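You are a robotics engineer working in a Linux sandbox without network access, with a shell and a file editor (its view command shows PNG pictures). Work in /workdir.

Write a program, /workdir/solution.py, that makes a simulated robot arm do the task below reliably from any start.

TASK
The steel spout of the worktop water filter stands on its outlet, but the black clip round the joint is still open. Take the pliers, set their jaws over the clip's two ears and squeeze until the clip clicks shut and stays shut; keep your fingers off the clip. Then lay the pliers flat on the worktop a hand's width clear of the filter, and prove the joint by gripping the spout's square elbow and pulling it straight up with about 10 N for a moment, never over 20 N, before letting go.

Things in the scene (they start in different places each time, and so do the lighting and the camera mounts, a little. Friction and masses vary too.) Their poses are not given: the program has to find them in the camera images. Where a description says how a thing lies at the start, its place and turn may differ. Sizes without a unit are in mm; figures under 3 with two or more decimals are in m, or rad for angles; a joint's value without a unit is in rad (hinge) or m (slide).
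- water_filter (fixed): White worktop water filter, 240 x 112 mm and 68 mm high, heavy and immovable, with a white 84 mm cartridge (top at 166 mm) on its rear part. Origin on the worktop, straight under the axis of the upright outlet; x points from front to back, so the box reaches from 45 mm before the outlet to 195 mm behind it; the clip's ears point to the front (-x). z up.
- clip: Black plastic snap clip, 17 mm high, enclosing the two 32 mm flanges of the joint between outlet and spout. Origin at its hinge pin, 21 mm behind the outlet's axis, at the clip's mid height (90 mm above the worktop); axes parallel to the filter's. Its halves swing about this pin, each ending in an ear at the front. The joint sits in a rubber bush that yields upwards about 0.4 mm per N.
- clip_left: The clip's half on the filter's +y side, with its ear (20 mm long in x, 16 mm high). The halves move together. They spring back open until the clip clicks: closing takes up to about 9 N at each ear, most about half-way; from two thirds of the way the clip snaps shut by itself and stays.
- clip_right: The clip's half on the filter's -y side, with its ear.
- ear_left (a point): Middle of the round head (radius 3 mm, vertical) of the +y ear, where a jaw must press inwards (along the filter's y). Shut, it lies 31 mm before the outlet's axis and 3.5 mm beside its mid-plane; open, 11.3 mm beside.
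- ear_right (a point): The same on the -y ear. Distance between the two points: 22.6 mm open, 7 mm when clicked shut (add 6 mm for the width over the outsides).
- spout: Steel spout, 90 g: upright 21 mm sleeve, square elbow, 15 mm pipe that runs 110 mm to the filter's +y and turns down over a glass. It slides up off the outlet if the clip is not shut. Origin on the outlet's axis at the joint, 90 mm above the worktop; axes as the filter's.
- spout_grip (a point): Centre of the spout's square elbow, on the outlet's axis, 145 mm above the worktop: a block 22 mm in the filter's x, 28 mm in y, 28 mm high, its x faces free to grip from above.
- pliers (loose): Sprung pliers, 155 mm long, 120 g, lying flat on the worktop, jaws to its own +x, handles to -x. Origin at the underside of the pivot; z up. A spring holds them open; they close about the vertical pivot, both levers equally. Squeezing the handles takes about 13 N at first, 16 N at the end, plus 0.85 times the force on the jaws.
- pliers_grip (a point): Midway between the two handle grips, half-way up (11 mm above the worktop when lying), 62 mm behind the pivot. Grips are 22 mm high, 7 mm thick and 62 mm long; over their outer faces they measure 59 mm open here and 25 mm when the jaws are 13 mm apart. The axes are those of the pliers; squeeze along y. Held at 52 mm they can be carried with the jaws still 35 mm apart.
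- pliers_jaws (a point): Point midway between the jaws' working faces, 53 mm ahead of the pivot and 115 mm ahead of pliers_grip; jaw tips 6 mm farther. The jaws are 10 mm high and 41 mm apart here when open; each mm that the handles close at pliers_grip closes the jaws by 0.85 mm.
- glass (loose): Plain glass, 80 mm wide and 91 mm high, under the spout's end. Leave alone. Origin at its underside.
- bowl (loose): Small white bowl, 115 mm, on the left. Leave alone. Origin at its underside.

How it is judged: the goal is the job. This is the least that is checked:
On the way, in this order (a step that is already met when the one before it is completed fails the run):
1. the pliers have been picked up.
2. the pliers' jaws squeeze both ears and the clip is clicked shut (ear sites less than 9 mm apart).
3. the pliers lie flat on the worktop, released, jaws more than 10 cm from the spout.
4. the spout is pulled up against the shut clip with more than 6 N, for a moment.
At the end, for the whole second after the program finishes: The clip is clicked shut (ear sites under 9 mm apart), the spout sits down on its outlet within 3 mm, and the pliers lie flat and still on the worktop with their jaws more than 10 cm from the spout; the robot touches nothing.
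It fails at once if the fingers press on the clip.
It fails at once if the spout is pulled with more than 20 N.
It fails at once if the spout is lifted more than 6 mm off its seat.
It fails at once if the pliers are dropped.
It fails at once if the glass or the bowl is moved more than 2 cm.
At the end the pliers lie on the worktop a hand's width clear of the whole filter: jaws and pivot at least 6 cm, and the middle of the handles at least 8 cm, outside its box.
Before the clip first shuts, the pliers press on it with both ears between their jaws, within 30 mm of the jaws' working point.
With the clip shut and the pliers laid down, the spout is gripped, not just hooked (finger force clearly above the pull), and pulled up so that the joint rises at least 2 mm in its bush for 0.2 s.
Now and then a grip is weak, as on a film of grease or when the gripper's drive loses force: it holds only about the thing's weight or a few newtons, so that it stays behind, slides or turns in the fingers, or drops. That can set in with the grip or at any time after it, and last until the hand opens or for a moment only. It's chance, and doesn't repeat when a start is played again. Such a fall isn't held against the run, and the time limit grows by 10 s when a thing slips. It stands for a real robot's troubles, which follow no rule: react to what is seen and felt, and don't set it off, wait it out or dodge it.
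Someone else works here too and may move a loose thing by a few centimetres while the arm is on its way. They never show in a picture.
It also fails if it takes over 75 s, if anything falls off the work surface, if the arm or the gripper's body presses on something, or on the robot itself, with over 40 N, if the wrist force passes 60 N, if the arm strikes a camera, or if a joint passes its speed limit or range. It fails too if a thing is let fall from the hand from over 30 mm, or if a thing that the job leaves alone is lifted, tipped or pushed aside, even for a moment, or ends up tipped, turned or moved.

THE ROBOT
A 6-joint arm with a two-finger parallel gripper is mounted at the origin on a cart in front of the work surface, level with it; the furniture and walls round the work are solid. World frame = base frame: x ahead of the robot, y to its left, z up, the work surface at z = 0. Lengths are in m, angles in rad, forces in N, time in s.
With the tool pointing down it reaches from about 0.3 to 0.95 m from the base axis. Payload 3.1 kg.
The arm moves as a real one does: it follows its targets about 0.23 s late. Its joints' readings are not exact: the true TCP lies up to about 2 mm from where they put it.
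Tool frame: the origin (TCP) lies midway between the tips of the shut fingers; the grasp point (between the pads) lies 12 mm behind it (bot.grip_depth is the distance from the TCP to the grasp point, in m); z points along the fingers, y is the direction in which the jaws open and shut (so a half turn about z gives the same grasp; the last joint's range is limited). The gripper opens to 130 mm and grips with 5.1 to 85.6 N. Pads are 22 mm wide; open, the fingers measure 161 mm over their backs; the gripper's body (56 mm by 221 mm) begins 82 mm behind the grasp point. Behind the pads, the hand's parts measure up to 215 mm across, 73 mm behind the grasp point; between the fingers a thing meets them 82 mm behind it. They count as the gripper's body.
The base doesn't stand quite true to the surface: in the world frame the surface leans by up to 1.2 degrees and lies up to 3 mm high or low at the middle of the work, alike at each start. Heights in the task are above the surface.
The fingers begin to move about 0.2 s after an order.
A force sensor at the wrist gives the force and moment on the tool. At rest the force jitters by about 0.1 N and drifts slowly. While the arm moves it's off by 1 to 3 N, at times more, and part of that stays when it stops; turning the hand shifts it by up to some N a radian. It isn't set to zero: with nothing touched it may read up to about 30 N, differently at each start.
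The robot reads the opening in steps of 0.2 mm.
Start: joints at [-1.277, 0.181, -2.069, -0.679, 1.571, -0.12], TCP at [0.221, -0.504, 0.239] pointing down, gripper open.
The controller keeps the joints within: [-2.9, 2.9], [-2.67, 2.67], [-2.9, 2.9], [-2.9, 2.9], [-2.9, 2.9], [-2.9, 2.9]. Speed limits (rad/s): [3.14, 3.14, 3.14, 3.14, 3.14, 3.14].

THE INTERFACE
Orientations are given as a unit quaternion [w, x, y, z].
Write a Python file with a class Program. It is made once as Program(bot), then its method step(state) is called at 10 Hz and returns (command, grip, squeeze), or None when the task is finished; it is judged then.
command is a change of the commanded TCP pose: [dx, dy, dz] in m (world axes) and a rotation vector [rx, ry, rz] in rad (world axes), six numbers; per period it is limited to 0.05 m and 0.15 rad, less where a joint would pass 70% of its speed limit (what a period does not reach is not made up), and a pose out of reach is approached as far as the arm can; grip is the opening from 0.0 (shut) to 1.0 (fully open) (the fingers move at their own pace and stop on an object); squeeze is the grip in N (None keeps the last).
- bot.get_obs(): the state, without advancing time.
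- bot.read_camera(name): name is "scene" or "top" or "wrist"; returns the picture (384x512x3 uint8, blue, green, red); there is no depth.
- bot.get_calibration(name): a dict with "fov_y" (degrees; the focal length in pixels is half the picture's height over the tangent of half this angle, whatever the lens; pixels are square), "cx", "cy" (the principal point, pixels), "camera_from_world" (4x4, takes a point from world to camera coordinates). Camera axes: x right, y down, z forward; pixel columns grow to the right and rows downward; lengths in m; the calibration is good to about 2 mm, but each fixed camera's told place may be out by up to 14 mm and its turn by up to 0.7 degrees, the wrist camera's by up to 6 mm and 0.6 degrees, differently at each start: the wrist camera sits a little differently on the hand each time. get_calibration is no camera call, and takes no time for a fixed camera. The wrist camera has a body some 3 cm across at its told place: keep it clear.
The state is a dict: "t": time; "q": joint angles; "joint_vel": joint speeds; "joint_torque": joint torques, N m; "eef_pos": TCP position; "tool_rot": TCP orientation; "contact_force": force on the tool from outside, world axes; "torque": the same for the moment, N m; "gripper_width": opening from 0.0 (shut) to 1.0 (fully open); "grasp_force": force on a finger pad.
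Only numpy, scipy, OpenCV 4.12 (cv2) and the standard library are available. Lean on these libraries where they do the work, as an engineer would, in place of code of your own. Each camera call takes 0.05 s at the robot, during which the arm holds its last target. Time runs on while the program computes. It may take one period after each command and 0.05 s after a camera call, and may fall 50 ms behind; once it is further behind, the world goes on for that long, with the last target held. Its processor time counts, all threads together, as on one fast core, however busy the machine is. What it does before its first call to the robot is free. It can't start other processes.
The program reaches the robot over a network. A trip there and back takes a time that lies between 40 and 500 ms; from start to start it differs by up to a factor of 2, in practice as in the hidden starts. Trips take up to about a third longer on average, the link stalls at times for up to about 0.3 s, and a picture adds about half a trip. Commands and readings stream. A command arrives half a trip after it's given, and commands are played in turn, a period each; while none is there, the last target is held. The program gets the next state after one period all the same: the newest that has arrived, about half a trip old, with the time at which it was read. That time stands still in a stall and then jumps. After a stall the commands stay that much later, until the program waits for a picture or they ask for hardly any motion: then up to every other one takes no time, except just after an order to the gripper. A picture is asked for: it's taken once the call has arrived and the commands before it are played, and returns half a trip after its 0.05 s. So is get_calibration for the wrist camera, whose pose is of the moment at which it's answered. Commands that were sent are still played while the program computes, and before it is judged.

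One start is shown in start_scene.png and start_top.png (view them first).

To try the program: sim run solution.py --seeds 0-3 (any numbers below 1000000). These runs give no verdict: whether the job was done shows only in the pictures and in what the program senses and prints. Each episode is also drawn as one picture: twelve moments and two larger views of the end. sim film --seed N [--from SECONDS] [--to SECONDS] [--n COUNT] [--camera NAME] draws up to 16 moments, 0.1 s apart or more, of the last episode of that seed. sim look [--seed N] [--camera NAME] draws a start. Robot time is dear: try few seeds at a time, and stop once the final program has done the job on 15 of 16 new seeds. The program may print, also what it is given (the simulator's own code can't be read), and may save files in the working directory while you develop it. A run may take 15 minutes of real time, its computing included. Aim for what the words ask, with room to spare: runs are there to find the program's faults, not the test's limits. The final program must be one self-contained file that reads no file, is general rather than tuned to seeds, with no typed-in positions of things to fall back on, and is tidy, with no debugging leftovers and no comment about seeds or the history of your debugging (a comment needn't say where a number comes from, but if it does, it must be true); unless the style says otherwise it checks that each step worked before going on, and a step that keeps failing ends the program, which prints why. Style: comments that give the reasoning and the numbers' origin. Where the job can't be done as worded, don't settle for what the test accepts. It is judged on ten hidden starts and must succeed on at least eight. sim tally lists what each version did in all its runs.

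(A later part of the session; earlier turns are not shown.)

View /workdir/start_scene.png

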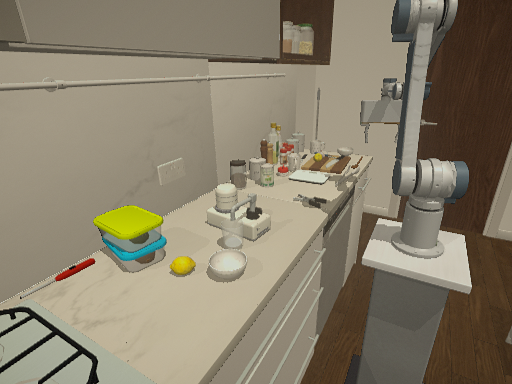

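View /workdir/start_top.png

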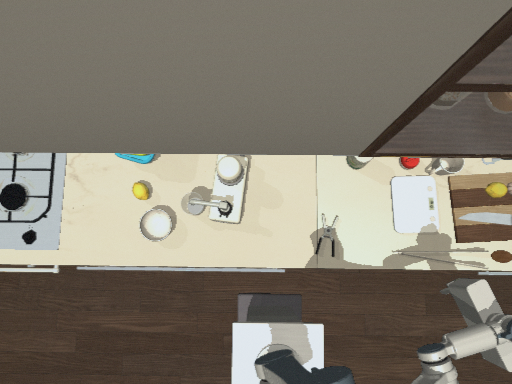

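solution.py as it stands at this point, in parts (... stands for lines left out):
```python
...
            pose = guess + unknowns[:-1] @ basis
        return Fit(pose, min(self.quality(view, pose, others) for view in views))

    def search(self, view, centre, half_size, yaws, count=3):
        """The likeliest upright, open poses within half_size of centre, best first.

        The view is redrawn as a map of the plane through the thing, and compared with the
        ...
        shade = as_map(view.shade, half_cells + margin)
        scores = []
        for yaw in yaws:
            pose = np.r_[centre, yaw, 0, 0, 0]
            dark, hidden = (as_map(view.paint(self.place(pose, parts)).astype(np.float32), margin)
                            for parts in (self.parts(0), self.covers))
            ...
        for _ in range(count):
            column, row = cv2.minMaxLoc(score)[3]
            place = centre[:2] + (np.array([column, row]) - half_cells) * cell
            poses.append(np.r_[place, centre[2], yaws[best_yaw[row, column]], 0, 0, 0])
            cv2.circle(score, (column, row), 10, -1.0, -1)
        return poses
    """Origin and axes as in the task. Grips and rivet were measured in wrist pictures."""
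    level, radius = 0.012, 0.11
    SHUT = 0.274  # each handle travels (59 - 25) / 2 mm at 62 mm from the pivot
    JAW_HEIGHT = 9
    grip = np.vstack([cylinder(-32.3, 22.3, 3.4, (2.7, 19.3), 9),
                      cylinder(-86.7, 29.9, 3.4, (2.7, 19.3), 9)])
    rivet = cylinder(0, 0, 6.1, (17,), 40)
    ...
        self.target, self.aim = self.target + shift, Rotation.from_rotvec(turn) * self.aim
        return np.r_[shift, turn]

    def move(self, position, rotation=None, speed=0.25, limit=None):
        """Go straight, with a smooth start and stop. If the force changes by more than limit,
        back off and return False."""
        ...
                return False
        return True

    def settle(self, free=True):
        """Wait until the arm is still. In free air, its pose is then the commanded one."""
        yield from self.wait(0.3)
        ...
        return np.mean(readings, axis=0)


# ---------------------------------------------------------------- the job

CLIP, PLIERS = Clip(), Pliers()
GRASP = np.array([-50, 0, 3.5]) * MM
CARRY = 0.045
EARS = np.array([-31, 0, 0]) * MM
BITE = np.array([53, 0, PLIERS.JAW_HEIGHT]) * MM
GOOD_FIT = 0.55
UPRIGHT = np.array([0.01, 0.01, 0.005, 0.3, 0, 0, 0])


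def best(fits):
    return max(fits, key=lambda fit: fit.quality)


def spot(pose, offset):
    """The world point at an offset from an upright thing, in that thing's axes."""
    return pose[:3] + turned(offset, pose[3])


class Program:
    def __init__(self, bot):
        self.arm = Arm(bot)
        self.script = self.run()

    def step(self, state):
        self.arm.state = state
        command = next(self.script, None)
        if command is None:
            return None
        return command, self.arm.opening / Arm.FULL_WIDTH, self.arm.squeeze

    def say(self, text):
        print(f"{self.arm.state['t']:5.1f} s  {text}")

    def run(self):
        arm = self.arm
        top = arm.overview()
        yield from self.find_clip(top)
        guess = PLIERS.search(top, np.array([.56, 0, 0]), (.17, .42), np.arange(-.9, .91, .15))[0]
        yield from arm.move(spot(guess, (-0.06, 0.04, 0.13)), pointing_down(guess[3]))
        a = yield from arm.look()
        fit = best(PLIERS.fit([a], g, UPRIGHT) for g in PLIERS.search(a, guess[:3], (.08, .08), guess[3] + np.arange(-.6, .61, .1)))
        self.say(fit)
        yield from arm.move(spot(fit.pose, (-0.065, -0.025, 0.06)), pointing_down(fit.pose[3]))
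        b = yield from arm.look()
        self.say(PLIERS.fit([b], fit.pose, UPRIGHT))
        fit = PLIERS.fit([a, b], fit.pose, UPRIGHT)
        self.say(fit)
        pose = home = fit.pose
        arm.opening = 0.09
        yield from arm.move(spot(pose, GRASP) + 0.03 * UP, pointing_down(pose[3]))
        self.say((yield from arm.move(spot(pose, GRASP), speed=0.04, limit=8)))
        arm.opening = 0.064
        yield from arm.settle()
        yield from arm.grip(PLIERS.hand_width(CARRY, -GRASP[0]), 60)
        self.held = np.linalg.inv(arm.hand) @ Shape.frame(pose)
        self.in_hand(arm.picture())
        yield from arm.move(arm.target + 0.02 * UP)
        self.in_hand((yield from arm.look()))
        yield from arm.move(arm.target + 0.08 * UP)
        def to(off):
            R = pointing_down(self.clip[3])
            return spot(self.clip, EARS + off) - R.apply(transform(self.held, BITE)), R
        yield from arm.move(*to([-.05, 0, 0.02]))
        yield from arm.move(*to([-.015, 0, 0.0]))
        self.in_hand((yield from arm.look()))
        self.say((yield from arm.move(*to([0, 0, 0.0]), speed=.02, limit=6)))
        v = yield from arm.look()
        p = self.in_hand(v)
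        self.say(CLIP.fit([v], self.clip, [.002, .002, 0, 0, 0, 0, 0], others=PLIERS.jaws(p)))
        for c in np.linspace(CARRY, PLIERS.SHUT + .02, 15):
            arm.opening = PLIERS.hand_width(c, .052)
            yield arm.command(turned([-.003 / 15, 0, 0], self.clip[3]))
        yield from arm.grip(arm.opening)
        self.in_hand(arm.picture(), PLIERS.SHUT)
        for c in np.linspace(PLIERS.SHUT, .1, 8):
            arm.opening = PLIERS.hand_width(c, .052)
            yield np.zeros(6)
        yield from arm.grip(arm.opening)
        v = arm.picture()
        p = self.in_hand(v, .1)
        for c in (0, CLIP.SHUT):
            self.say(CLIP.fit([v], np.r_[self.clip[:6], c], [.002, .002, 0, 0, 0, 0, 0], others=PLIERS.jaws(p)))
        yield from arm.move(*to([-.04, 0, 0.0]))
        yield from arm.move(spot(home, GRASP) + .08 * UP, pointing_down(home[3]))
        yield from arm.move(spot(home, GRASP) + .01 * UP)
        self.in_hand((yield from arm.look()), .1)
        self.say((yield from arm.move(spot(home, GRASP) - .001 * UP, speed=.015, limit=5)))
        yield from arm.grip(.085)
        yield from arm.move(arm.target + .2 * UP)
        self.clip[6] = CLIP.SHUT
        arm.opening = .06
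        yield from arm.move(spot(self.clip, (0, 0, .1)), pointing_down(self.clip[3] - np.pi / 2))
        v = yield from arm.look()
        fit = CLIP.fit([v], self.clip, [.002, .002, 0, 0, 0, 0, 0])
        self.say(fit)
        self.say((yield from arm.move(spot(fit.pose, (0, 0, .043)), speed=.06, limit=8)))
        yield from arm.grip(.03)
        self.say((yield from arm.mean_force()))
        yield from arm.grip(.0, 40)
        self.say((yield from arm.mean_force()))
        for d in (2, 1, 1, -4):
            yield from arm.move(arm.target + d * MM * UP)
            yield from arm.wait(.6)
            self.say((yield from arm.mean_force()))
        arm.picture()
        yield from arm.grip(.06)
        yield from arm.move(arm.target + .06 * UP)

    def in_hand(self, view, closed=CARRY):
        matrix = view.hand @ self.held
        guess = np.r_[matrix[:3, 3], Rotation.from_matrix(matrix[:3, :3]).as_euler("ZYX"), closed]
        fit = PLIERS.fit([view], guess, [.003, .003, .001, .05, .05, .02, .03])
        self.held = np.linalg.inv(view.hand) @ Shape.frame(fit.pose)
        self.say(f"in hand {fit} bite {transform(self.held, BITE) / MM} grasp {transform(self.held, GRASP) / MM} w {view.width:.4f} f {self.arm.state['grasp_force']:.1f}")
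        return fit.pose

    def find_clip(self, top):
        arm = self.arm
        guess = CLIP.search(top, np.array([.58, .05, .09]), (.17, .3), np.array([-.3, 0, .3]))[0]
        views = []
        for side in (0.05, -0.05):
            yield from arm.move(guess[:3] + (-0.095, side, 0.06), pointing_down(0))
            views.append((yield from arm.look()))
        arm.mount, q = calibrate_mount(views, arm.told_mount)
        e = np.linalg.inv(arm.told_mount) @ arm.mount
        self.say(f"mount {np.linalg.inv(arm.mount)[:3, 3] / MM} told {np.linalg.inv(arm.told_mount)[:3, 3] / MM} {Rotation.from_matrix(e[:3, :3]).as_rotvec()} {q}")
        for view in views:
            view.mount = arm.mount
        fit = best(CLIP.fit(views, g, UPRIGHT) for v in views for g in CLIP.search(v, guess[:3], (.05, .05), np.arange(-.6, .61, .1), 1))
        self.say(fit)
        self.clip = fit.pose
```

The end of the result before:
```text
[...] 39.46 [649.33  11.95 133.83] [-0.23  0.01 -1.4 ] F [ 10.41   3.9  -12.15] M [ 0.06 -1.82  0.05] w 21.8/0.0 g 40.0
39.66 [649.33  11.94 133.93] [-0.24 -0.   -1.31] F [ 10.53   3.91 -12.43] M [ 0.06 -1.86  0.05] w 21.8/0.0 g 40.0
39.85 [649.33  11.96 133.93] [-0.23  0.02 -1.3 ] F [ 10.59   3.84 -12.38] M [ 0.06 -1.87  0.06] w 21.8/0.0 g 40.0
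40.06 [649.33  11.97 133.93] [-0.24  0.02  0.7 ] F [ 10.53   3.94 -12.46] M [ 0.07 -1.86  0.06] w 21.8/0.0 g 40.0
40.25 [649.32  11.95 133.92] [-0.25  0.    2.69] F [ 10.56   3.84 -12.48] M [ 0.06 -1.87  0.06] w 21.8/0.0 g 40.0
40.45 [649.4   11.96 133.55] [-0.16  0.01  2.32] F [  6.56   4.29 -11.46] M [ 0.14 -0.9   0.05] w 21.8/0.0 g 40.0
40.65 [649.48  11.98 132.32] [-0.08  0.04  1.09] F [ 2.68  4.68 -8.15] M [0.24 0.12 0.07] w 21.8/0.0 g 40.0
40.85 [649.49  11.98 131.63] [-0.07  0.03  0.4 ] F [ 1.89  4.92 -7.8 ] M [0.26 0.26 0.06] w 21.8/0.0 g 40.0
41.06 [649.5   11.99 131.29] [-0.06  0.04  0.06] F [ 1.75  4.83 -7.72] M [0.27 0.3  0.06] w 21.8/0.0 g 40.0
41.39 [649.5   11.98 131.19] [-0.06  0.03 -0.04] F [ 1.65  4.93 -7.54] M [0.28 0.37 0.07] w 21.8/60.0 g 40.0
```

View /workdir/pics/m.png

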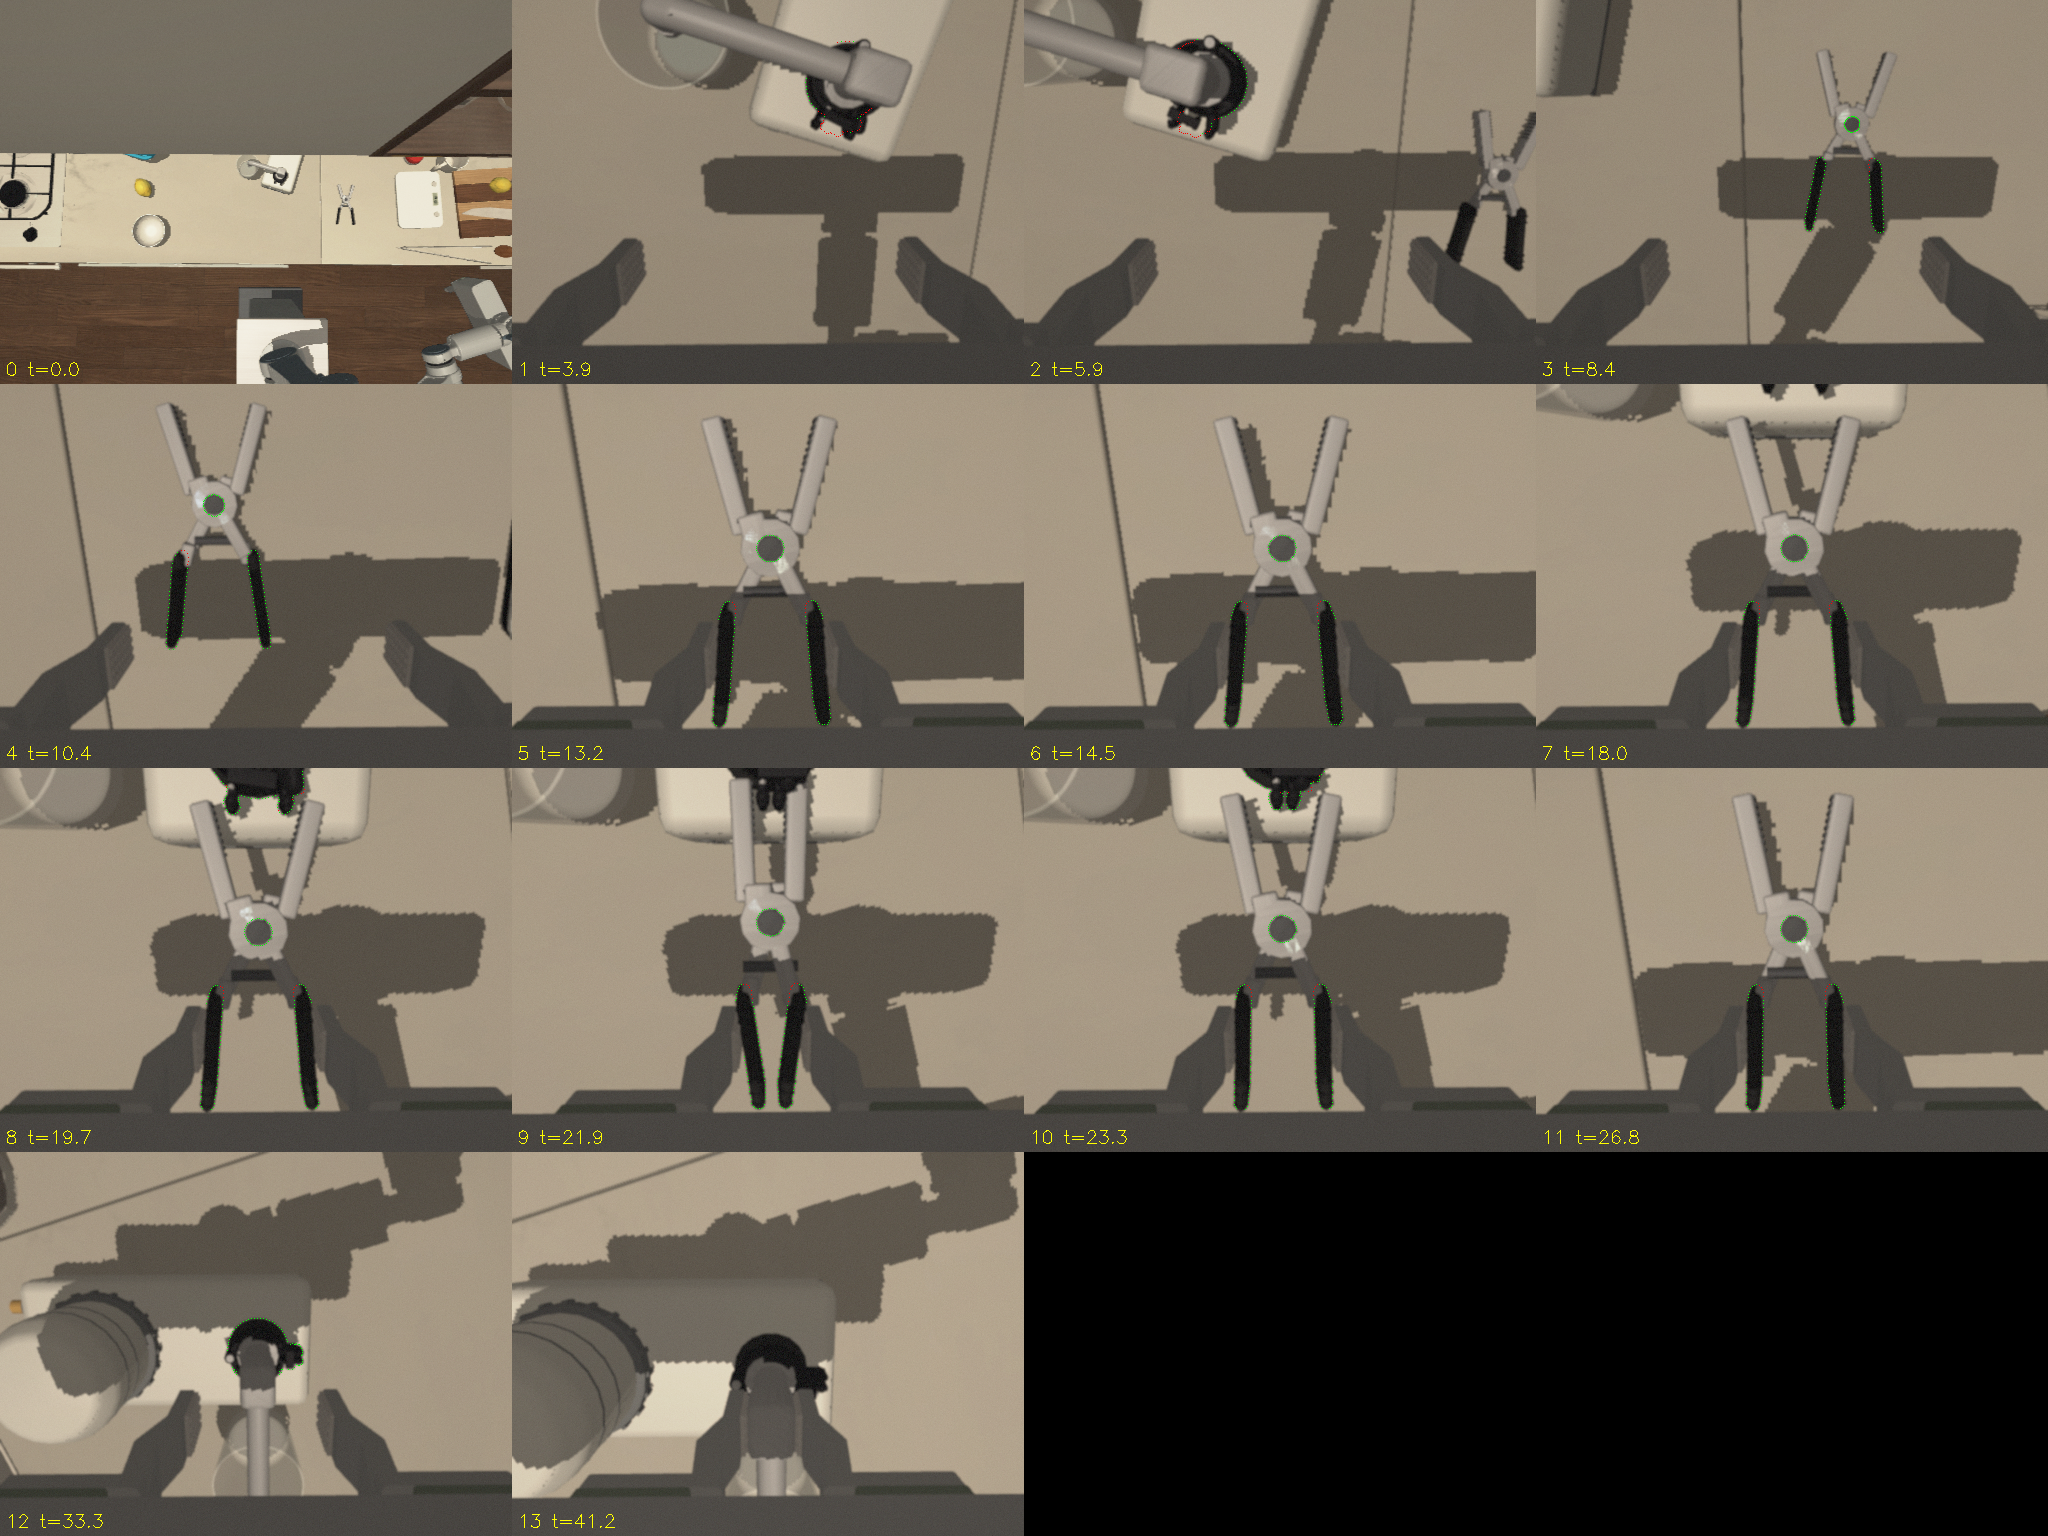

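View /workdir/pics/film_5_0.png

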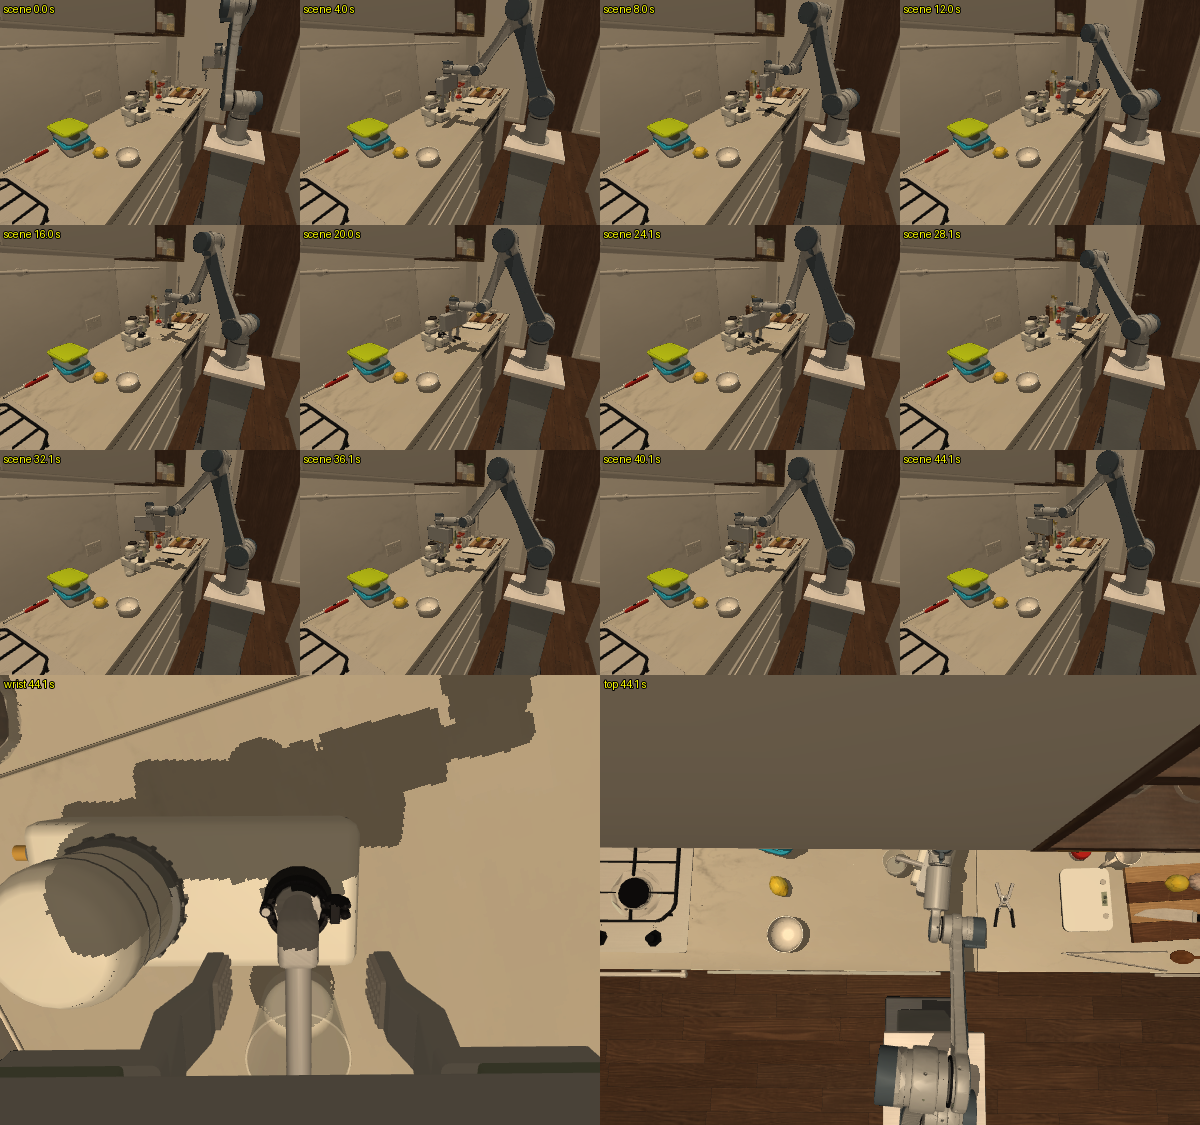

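```bash
cd /workdir; python3 - <<'E'
s=open('solution.py').read()
s=s[:s.index("# ---------------------------------------------------------------- the job")]
s=s.replace("def search(self, view, centre, half_size, yaws, count=3):","def search(self, view, centre, half_size, yaws, pitch=0.0, count=3):")
s=s.replace("The likeliest upright, open poses","The likeliest open poses").replace("np.r_[centre, yaw, 0, 0, 0]","np.r_[centre, yaw, pitch, 0, 0]").replace("column]], 0, 0, 0])","column]], pitch, 0, 0])")
a=s.index("    def move(self");b=s.index("    def settle(")
s=s[:a]+'''    def move(self, position, rotation=None, speed=0.25, limit=None, go_on=None):
        """Go straight, starting and stopping smoothly. Stop and return False if the force
        changes by more than limit, or if go_on() turns false."""
        shift = position - self.target
        turn = np.zeros(3) if rotation is None else (rotation * self.aim.inv()).as_rotvec()
        distance, angle = np.linalg.norm(shift), np.linalg.norm(turn)
        # The square roots bound the acceleration: brisk short moves leave the arm swaying.
        duration = max(distance / speed, angle / 0.8, 2.5 * distance ** 0.5, angle ** 0.5, 0.2)
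        phase = np.linspace(0, np.pi, int(np.ceil(duration / self.PERIOD)) + 1)
        rest = self.force
        # The arm lags, so a guarded move is watched for three periods more.
        for share in np.r_[np.diff(-np.cos(phase) / 2), np.zeros(3 if limit else 0)]:
            yield self.command(share * shift, share * turn)
            if limit and np.linalg.norm(self.force - rest) > limit:
                yield from self.stay_here()
                return False
            if go_on and not go_on():
                return False
        return True

    def stay_here(self):
        """Take back what the command has run ahead of the arm, so that it stops pushing."""
        back = self.position - self.target
        periods = int(np.linalg.norm(back) / 0.04) + 1
        for _ in range(periods):
            yield self.command(back / periods)

    def rise_to(self, height, **options):
        if height < self.target[2] + MM:
            return True
        return (yield from self.move(np.r_[self.target[:2], height], **options))

'''+s[b:]
s+='''# ---------------------------------------------------------------- the job

CLIP, PLIERS = Clip(), Pliers()

# The open stretch of worktop in front of the robot (centre and half size), from the top picture.
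WORKTOP, WORKTOP_HALF = np.array([0.55, 0.0]), np.array([0.19, 0.38])
TRAVEL_HEIGHT = 0.18  # fingertips above the cartridge, the filter's highest part at 166 mm
CLIP_HEIGHT = 0.09
HANDS_WIDTH = 0.10

# In the clip's frame:
EARS = np.array([-31, 0, 0]) * MM
ELBOW = np.array([0, 0, 55]) * MM
FILTER_BOX = np.array([[-45, -56], [195, 56]]) * MM
# Places for the pliers' pivot: before the clip with the jaws short of the box, and to the right
# of that, from where the way past the clip is free. The glass is on the left.
FRONT = np.array([-110, 0, 0]) * MM
CORNER = np.array([-112, -60, 0]) * MM

# In the pliers' frame. GRASP is the TCP's place: ahead of the grips' middle, which keeps the
# jaws and ears in the wrist picture and shortens the lever of the pliers' weight.
GRASP = np.array([-50, 0, 3.5]) * MM
BITE = np.array([52.5, 0, 9]) * MM  # where the ears belong, at the jaws' measured mid height
FOOTPRINT = box(np.linspace(-96, 59, 8), (-33, 0, 33), (0,)) * MM
CARRY = 0.045  # closed this far the spring loads the pads, and the jaws are still 36 mm apart
LEANING = -0.5  # pitch of fallen pliers whose jaws rest on the filter's 68 mm box

# How far a first guess may be out, for Shape.fit.
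UPRIGHT = np.array([0.01, 0.01, 0.005, 0.3, 0, 0, 0])
TILTED = np.array([0.01, 0.01, 0.01, 0.3, 0.2, 0.2, 0])
IN_HAND = np.array([0.004, 0.003, 0.001, 0.05, 0.05, 0.02, 0.03])
SHIFTED = np.array([0.002, 0.002, 0, 0, 0, 0, 0])
GOOD_FIT, FAIR_FIT = 0.8, 0.55

PULL = 10.0
BUSH = 0.4 * MM  # rise per N


def best(fits):
    return max(fits, key=lambda fit: fit.quality)


def spot(pose, offset):
    """The world point at an offset from a thing, the offset turned by the thing's yaw."""
    return pose[:3] + turned(offset, pose[3])


def around(yaw, span, step=0.1):
    return yaw + np.arange(-span, span + step / 2, step)


class Program:
    def __init__(self, bot):
        self.arm = Arm(bot)
        self.grip_depth = bot.grip_depth
        self.home = self.arm.position
        self.clip = None     # the clip's pose
        self.shut = False
        self.table = 0.0     # the worktop's height
        self.grasped = None  # tool-from-pliers as they were gripped ...
        self.held = None     # ... and as they were last seen
        self.script = self.run()

    def step(self, state):
        self.arm.state = state
        try:
            command = next(self.script)
        except StopIteration:
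            return None
        except Failure as why:
            self.say(f"giving up: {why}")
            return None
        return command, self.arm.opening / Arm.FULL_WIDTH, self.arm.squeeze

    def say(self, text):
        print(f"{self.arm.state['t']:5.1f} s  {text}")

    def run(self):
        top = self.arm.overview()
        yield from self.find_clip(top)
        pliers = yield from self.find_pliers(self.pliers_from_top(top, 1.0))
        for _ in range(6):
            if (yield from self.pick_up(pliers)) and not self.shut:
                yield from self.close_clip()
            pliers = yield from self.put_down()
            if self.shut and pliers[4] == 0 and self.clearance(pliers) > HANDS_WIDTH:
                self.say(f"the pliers lie flat, {self.clearance(pliers) / MM:.0f} mm from the filter")
                yield from self.inspect_joint()
                if self.shut:
                    return (yield from self.prove_joint())
                pliers = yield from self.find_pliers([pliers])
        raise Failure("the pliers can't be laid clear" if self.shut else "the clip won't shut")

    # ------------------------------------------------------------ finding things

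    def find_clip(self, top):
        """Two views 12 cm apart give the clip's height as well as its place."""
        arm = self.arm
        for guess in CLIP.search(top, np.r_[WORKTOP, CLIP_HEIGHT], WORKTOP_HALF, around(0, 0.3, 0.3)):
            views = []
            for side in (0.06, -0.06):
                place = np.r_[guess[:2] + (-0.09, side), TRAVEL_HEIGHT]
                yield from arm.move(place, pointing_down(0))
                views.append((yield from arm.look()))
            arm.mount, fingers_found = calibrate_mount(views, arm.told_mount)
            for view in views:
                view.mount = arm.mount
            fit = best(CLIP.fit(views, start, UPRIGHT) for view in views
                       for start in CLIP.search(view, guess[:3], (0.05, 0.05), around(0, 0.7), count=1))
            if min(fit.quality, fingers_found) > FAIR_FIT:
                self.clip, self.table = fit.pose, fit.pose[2] - CLIP_HEIGHT
                self.say(f"clip at {np.round(fit.pose[:4], 4)}, outline {fit.quality:.0%} found, "
                         f"fingers' {fingers_found:.0%}")
                return
        raise Failure("the wrist camera can't make out the clip and the fingers")

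    def pliers_from_top(self, top, yaw_span):
        return PLIERS.search(top, np.r_[WORKTOP, self.table], WORKTOP_HALF, around(0, yaw_span, 0.15))

    def sight_pliers(self, views, guess, half_size):
        """Search the last view near the guess: lying flat, leaning, or turned any way."""
        fits = []
        for span, pitch, spread in ((0.5, 0, UPRIGHT), (0.8, LEANING, TILTED), (np.pi, 0, UPRIGHT)):
            centre = np.r_[guess[:2], self.table - 0.09 * np.sin(pitch)]
            starts = PLIERS.search(views[-1], centre, (half_size, half_size),
                                   around(guess[3], span), pitch, count=2)
            fits += [PLIERS.fit(views, start, spread) for start in starts]
            if best(fits).quality > GOOD_FIT:
                break
        pose, quality = best(fits)
        if np.abs(pose[4:6]).max() < 0.15 and abs(pose[2] - self.table) < 0.012:
            return PLIERS.fit(views, np.r_[pose[:4], 0, 0, 0], UPRIGHT, reaches=(3, 2.5))
        return Fit(pose, quality)

    def find_pliers(self, guesses):
        """The pliers' pose, with the hand left hovering over their grips."""
        arm = self.arm
        for _ in range(2):
            for guess in guesses:
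                pose = yield from self.close_in_on_pliers(guess)
                if pose is not None:
                    return pose
            self.say("no pliers here: clearing the top camera's view")
            yield from arm.rise_to(TRAVEL_HEIGHT)
            yield from arm.move(self.home, pointing_down(0))
            yield from arm.settle()
            guesses = self.pliers_from_top(arm.overview(), np.pi)
        raise Failure("the pliers can't be found")

    def close_in_on_pliers(self, guess):
        """One view from high up and aside, one from just above. If they disagree, the pliers
        were moved in between, and both are taken again."""
        arm = self.arm
        for _ in range(3):
            yield from arm.rise_to(TRAVEL_HEIGHT)
            arm.opening = 0.08
            place = np.r_[spot(guess, (-0.07, -0.08, 0))[:2], TRAVEL_HEIGHT]
            yield from arm.move(place, pointing_down(guess[3]))
            far = yield from arm.look()
            guess, quality = self.sight_pliers([far], guess, 0.12)
            if quality < FAIR_FIT:
                return None
            yield from self.hover_over(guess)
            near = yield from arm.look()
            pose, quality = self.sight_pliers([far, near], guess, 0.03)
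            if quality > FAIR_FIT and (pose[4] != 0 or abs(pose[2] - self.table) < 0.012):
                self.say(f"pliers at {np.round(pose[:5], 4)}, outline {quality:.0%} found")
                return pose
        return None

    def hover_over(self, pliers):
        """Fingertips some 10 mm above the 22 mm grips."""
        place = transform(Shape.frame(pliers), GRASP) + 0.03 * UP
        yield from self.arm.move(place, pointing_down(pliers[3]))

    def in_filter_frame(self, points):
        return turned(points - self.clip[:3], -self.clip[3])

    def clearance(self, pliers):
        """The least distance, seen from above, between the pliers and the filter's box."""
        points = self.in_filter_frame(spot(pliers, FOOTPRINT))[:, :2]
        return np.linalg.norm(points - np.clip(points, *FILTER_BOX), axis=1).min()

    # ------------------------------------------------------------ the pliers in the hand

    def firm(self):
        """Held properly, the pliers' spring presses on each pad with 13 N or more."""
        return self.arm.state["grasp_force"] > 8

    def pliers_pose(self, held, closed=0.0):
        matrix = self.arm.hand @ held
        return np.r_[matrix[:3, 3], Rotation.from_matrix(matrix[:3, :3]).as_euler("ZYX"), closed]

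    def see_in_hand(self, view):
        """Update self.held. Returns the pliers' pose, or None if they sit too badly to be used."""
        angles = np.linspace(PLIERS.SHUT, 0, 11)
        closed = np.interp(view.width, PLIERS.hand_width(angles, -GRASP[0]), angles)
        fits = []
        for droop in (0, 0.25, 0.5, 0.75, 1.0):  # in a weak grip they swing down about the pads
            swing = Rotation.from_euler("y", droop)
            guess = self.pliers_pose(self.grasped @ frame(GRASP - swing.apply(GRASP), swing), closed)
            fits.append(PLIERS.fit([view], guess, IN_HAND * (3 if droop else 1), (14, 8, 5, 3, 2.5)))
            if fits[-1].quality > GOOD_FIT:
                break
        pose, quality = best(fits)
        if quality > FAIR_FIT:
            self.held = np.linalg.inv(view.hand) @ Shape.frame(pose)
            slid = np.linalg.norm(transform(self.held, GRASP))
            if self.firm() and slid < 0.012 and abs(pose[4]) < 0.12:
                return pose
        self.say("the pliers don't sit properly in the hand")
        return None

    def hand_for(self, point, place, yaw):
        """The hand pose that brings a point of the held pliers to a place, and turns them to yaw."""
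        turn = Rotation.from_euler("z", np.arctan2(self.held[1, 0], self.held[0, 0]))
        rotation = pointing_down(yaw) * turn.inv()
        return place - rotation.apply(transform(self.held, point)), rotation

    def pick_up(self, pliers):
        arm = self.arm
        matrix, rotation = Shape.frame(pliers), pointing_down(pliers[3])
        place = transform(matrix, GRASP)
        self.grasped = self.held = np.linalg.inv(frame(place, rotation)) @ matrix
        if pliers[4] == 0:
            self.table = pliers[2]
        if np.linalg.norm((place - arm.target)[:2]) > 3 * MM:
            yield from self.hover_over(pliers)
        if not (yield from arm.move(place, rotation, speed=0.03, limit=8)):
            yield from arm.rise_to(arm.target[2] + 2 * MM)
            if arm.position[2] > place[2] + 5 * MM:
                self.say("a finger met something on the way down")
                return False
        arm.opening = 0.064
        yield from arm.settle()
        yield from arm.grip(PLIERS.hand_width(CARRY, -GRASP[0]), squeeze=40)
        if not self.firm():
            self.say("the grip on the pliers is weak")
            return False
        yield from arm.move(arm.target + 0.025 * UP)
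        return self.see_in_hand((yield from arm.look())) is not None

    def carry_to(self, pivot, go_on):
        """Carry the pliers at the clip's height, round the clip, until their pivot is over a place."""
        arm = self.arm
        ends = self.in_filter_frame(np.array([self.pliers_pose(self.held)[:3], pivot]))
        right, left = ends[np.argsort(ends[:, 1])]
        passes_clip = right[1] < CORNER[1] < left[1] and right[0] > CORNER[0]
        height = self.clip[2] + GRASP[2]
        if not (yield from arm.rise_to(height, go_on=go_on)):
            return False
        for place in [spot(self.clip, CORNER)] * int(passes_clip) + [pivot]:
            position = np.r_[(place + turned(GRASP, self.clip[3]))[:2], height]
            if not (yield from arm.move(position, pointing_down(self.clip[3]), 0.2, go_on=go_on)):
                return False
        return True

    def close_clip(self):
        arm, yaw = self.arm, self.clip[3]
        if not (yield from self.carry_to(spot(self.clip, FRONT), self.firm)):
            self.say("the grip gave way")
            return
        if self.see_in_hand((yield from arm.look())) is None:
            return
        ears = spot(self.clip, EARS)
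        for _ in range(4):
            if not (yield from arm.move(*self.hand_for(BITE, ears, yaw), speed=0.03, limit=6)):
                self.say("the jaws met something")
                yield from arm.move(arm.target + turned((-0.01, 0, 0), yaw))
            view = yield from arm.look()
            pliers = self.see_in_hand(view)
            if pliers is None:
                return
            # Jaws and ears are in one picture, so the camera's errors cancel.
            clip = CLIP.fit([view], self.clip, SHIFTED, others=PLIERS.jaws(pliers))
            if clip.quality > FAIR_FIT:
                ears = spot(clip.pose, EARS)
            miss = turned(transform(Shape.frame(pliers), BITE) - ears, -yaw) / MM
            if np.any(np.abs(miss) > (1.5, 1.5, 3)):
                continue
            self.say(f"jaws over the ears, off by {np.round(miss, 1)} mm")
            yield from self.squeeze()
            view = arm.picture()
            pliers = self.see_in_hand(view)
            self.judge_clip(view, PLIERS.jaws(self.pliers_pose(self.held, CARRY)))
            if self.shut or pliers is None:
                return

    def squeeze(self):
        """Close until the shut ears stop the jaws, then open again. 40 N on the pads is half as
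        much again as the click takes. The grips roll some 4 mm forward on the pads as they
        close, which the hand takes back."""
        arm = self.arm
        angles = np.linspace(CARRY, PLIERS.SHUT + 0.08, 16)
        for closed in angles:
            arm.opening = PLIERS.hand_width(closed, -GRASP[0])
            yield arm.command(turned((-3.5 * MM / len(angles), 0, 0), self.clip[3]))
        yield from arm.grip(arm.opening)
        for closed in angles[-4::-2]:
            arm.opening = PLIERS.hand_width(closed, -GRASP[0])
            yield np.zeros(6)
        yield from arm.grip(arm.opening)

    def judge_clip(self, view, others=()):
        """Decide whether the shut or the open outline matches the view; return that fit."""
        fit = best(CLIP.fit([view], np.r_[self.clip[:6], closed], SHIFTED, others=others)
                   for closed in (CLIP.SHUT, 0))
        self.shut = fit.pose[6] > 0
        self.say(f"the clip looks {'shut' if self.shut else 'open'}, outline {fit.quality:.0%} found")
        return fit

    def free_place(self, gap):
        """The nearest pose for the pliers on the open worktop, gap clear of the filter and away
        from the glass's side of it."""
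        here = np.r_[(self.arm.position - turned(GRASP, self.clip[3]))[:2], self.table]
        shifts = box(around(0, 0.3, 0.01), around(0, 0.3, 0.01), (0,))
        for shift in shifts[np.argsort(np.linalg.norm(shifts, axis=1))]:
            pose = np.r_[here + shift, self.clip[3], 0, 0, 0]
            if (self.in_filter_frame(pose[:3])[1] < 0.01 and self.clearance(pose) > gap
                    and np.all(np.abs(spot(pose, FOOTPRINT)[:, :2] - WORKTOP) < WORKTOP_HALF - 0.02)):
                return pose
        raise Failure("there is no room to lay the pliers down")

    def put_down(self):
        """Lay the pliers down, if they are still in the hand, and return where they are seen."""
        arm = self.arm

        def in_hand():
            return arm.state["grasp_force"] > 0.3 or arm.width > arm.opening + 3 * MM

        if not self.firm():
            yield from arm.settle()
            if in_hand():
                self.see_in_hand(arm.picture())
        pose = None
        if in_hand():
            # Only for a new grip, they need no more room than the fingers do.
            pose = self.free_place(HANDS_WIDTH + 0.02 if self.shut else 0.03)
            if not (yield from self.bring_over(pose, in_hand)):
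                pose = None
        if pose is None:
            self.say("the pliers are not in the hand")
            guess = self.pliers_pose(self.grasped)
            yield from arm.grip(0.08)
            return (yield from self.find_pliers([guess]))
        yield from self.lower_and_release(pose)
        yield from self.hover_over(pose)
        view = yield from arm.look()
        fit = PLIERS.fit([view], pose, UPRIGHT * [1, 1, 0, 1, 0, 0, 0], (14, 8, 5, 3, 2.5))
        return fit.pose if fit.quality > GOOD_FIT else (yield from self.find_pliers([pose]))

    def bring_over(self, pose, in_hand):
        arm = self.arm
        x, y, _ = self.in_filter_frame(arm.target) - GRASP
        if x > FRONT[0] and y > CORNER[1] / 2:  # the jaws are round the ears
            back = turned((FRONT[0] - x, 0, 0), self.clip[3])
            if not (yield from arm.move(arm.target + back, speed=0.05, go_on=in_hand)):
                return False
        if np.linalg.norm((spot(pose, GRASP) - arm.target)[:2]) > 0.04:
            if not (yield from self.carry_to(pose[:3], in_hand)):
                return False
            self.see_in_hand((yield from arm.look()))
        return in_hand()

    def lower_and_release(self, pose):
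        """Down until the worktop is felt. It turns drooping pliers level again in the pads."""
        arm = self.arm
        slid_down = np.clip(transform(self.held, GRASP)[2], 0, 0.015)
        place = spot(pose, GRASP) + slid_down * UP
        yield from arm.move(np.r_[place[:2], arm.target[2]], pointing_down(pose[3]))
        level = abs(self.pliers_pose(self.held)[4]) < 0.12
        if arm.target[2] > place[2] + 8 * MM:
            yield from arm.move(place + 8 * MM * UP, speed=0.08 if level else 0.035, limit=12)
        for _ in range(3):
            if not (yield from arm.move(arm.target - 0.012 * UP, speed=0.01, limit=3.5)):
                break
        yield from arm.grip(0.064)
        yield from arm.grip(0.08)

    # ------------------------------------------------------------ the pull test

    def inspect_joint(self):
        """Look at the whole clip from over the elbow, with the hand turned as it will grip."""
        arm = self.arm
        yield from arm.rise_to(TRAVEL_HEIGHT)
        arm.opening = 0.05
        yield from arm.move(np.r_[self.clip[:2], TRAVEL_HEIGHT], pointing_down(self.clip[3] - np.pi / 2))
        fit = self.judge_clip((yield from arm.look()))
        if fit.quality > FAIR_FIT:
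            self.clip = np.r_[fit.pose[:6], 0]

    def prove_joint(self):
        arm = self.arm
        for _ in range(4):
            place = spot(self.clip, ELBOW) - self.grip_depth * UP
            if not (yield from arm.move(place, speed=0.06, limit=8)):
                self.say("a finger met something beside the elbow")
                yield from self.inspect_joint()
                continue
            yield from arm.grip(0.03)
            rest = yield from arm.mean_force()
            yield from arm.grip(0.0, squeeze=50)
            gripped = abs(arm.width - 0.022) < 3 * MM and arm.state["grasp_force"] > 3 * PULL
            proved = gripped and (yield from self.pull(rest))
            yield from arm.grip(0.05)
            if proved:
                yield from arm.rise_to(TRAVEL_HEIGHT + 0.02)
                yield from arm.settle()
                return self.say("done")
            self.say("the grip on the elbow didn't hold")
        yield from arm.rise_to(TRAVEL_HEIGHT)
        raise Failure("the spout can't be pulled with 10 N")

    def pull(self, rest):
        """Pull in steps, reading the force at rest after each, so that lag can't cause an
        overshoot. Then let the spout down again. Returns whether the pull was reached and held."""
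        arm = self.arm
        start, seated = arm.target, arm.position[2]
        step, proved = PULL * BUSH * UP, False
        for _ in range(6):
            yield from arm.move(arm.target + step, speed=0.012)
            yield from arm.settle(free=False)
            force = (yield from arm.mean_force()) - rest
            pull, rise = -force[2], arm.position[2] - seated
            # The flanges have about 1 mm of play in the clip; any more rise is the pads sliding.
            slid = max(rise - pull * BUSH - MM, 0)
            self.say(f"pull {pull:.1f} N, sideways {np.linalg.norm(force[:2]):.1f} N, "
                     f"rise {rise / MM:.1f} mm")
            proved = pull > PULL - 1
            if proved or slid > 1.5 * MM:
                break
            # The arm gives way too, hence a little more than the bush takes; yield to side load.
            step = np.r_[0.08 * MM * force[:2], min(1.25 * BUSH * (PULL - pull), 2.5 * MM)]
        yield from arm.move(start + slid * UP, speed=0.012)
        yield from arm.wait(0.4)
        return proved
'''
s=s.replace("    JAW_HEIGHT = 9\n","")
open('solution.py','w').write(s)
E
dev/go 1-2; dev/go 20
```

```text
seed 1: stopped at 13.87 s: the force at the wrist passed 60 N (13.87 s, 0.36 s of it while the program computed)
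  peaks (forces smoothed over 0.04 s; joint_speed as a share of its limit): {'wrist_N': 60.97, 'joint_speed': 0.36}
  printed:
      6.6 s  clip at [0.4851 0.1452 0.0893 0.2459], outline 69% found, fingers' 96%
     12.0 s  pliers at [ 0.6077 -0.2749 -0.007   0.4349  0.    ], outline 94% found
seed 2: ran (50.38 s, 0.51 s of it while the program computed)
  peaks (forces smoothed over 0.04 s; joint_speed as a share of its limit): {'wrist_N': 27.03, 'joint_speed': 0.49}; upsets: ['pliers was moved 19 mm at 7.8 s']
  printed:
      6.3 s  clip at [ 0.5743  0.0877  0.0901 -0.2536], outline 89% found, fingers' 99%
     11.3 s  pliers at [ 0.6053 -0.2861 -0.0088  0.0267  0.    ], outline 93% found
     21.5 s  jaws over the ears, off by [0.7 0.1 0.5] mm
     25.0 s  the clip looks shut, outline 89% found
     33.6 s  the pliers lie flat, 125 mm from the filter
     37.5 s  the clip looks shut, outline 96% found
     41.8 s  pull 4.7 N, sideways 8.0 N, rise 2.6 mm
     43.2 s  pull 8.2 N, sideways 9.1 N, rise 4.2 mm
     44.5 s  pull 8.9 N, sideways 7.9 N, rise 4.5 mm
     45.8 s  pull 9.1 N, sideways 6.3 N, rise 4.5 mm
     49.0 s  done
    saved 0364 q3min -2.64
seed 1 drawn, picture: /workdir/pics/film_7_1.png
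seed 2 drawn, picture: /workdir/pics/film_7_2.png
2 run
seed 20: stopped at 75.00 s: out of time (75.0 s, 0.52 s of it while the program computed)
  peaks (forces smoothed over 0.04 s; joint_speed as a share of its limit): {'wrist_N': 52.55, 'joint_speed': 0.34}; upsets: ['pliers was moved 26 mm at 7.6 s']
  printed:
      6.4 s  clip at [0.5338 0.1661 0.0903 0.0032], outline 88% found, fingers' 96%
     11.4 s  pliers at [ 0.5828 -0.2186 -0.0057 -0.1515  0.    ], outline 92% found
     19.7 s  the pliers don't sit properly in the hand
     33.6 s  the pliers don't sit properly in the hand
     45.8 s  pliers at [ 0.484   0.0457 -0.0027  0.0055  0.    ], outline 92% found
     52.5 s  the pliers don't sit properly in the hand
     66.6 s  the pliers don't sit properly in the hand
    saved 0140 q3min -2.69
seed 20 drawn, picture: /workdir/pics/film_8_20.png
1 run
```

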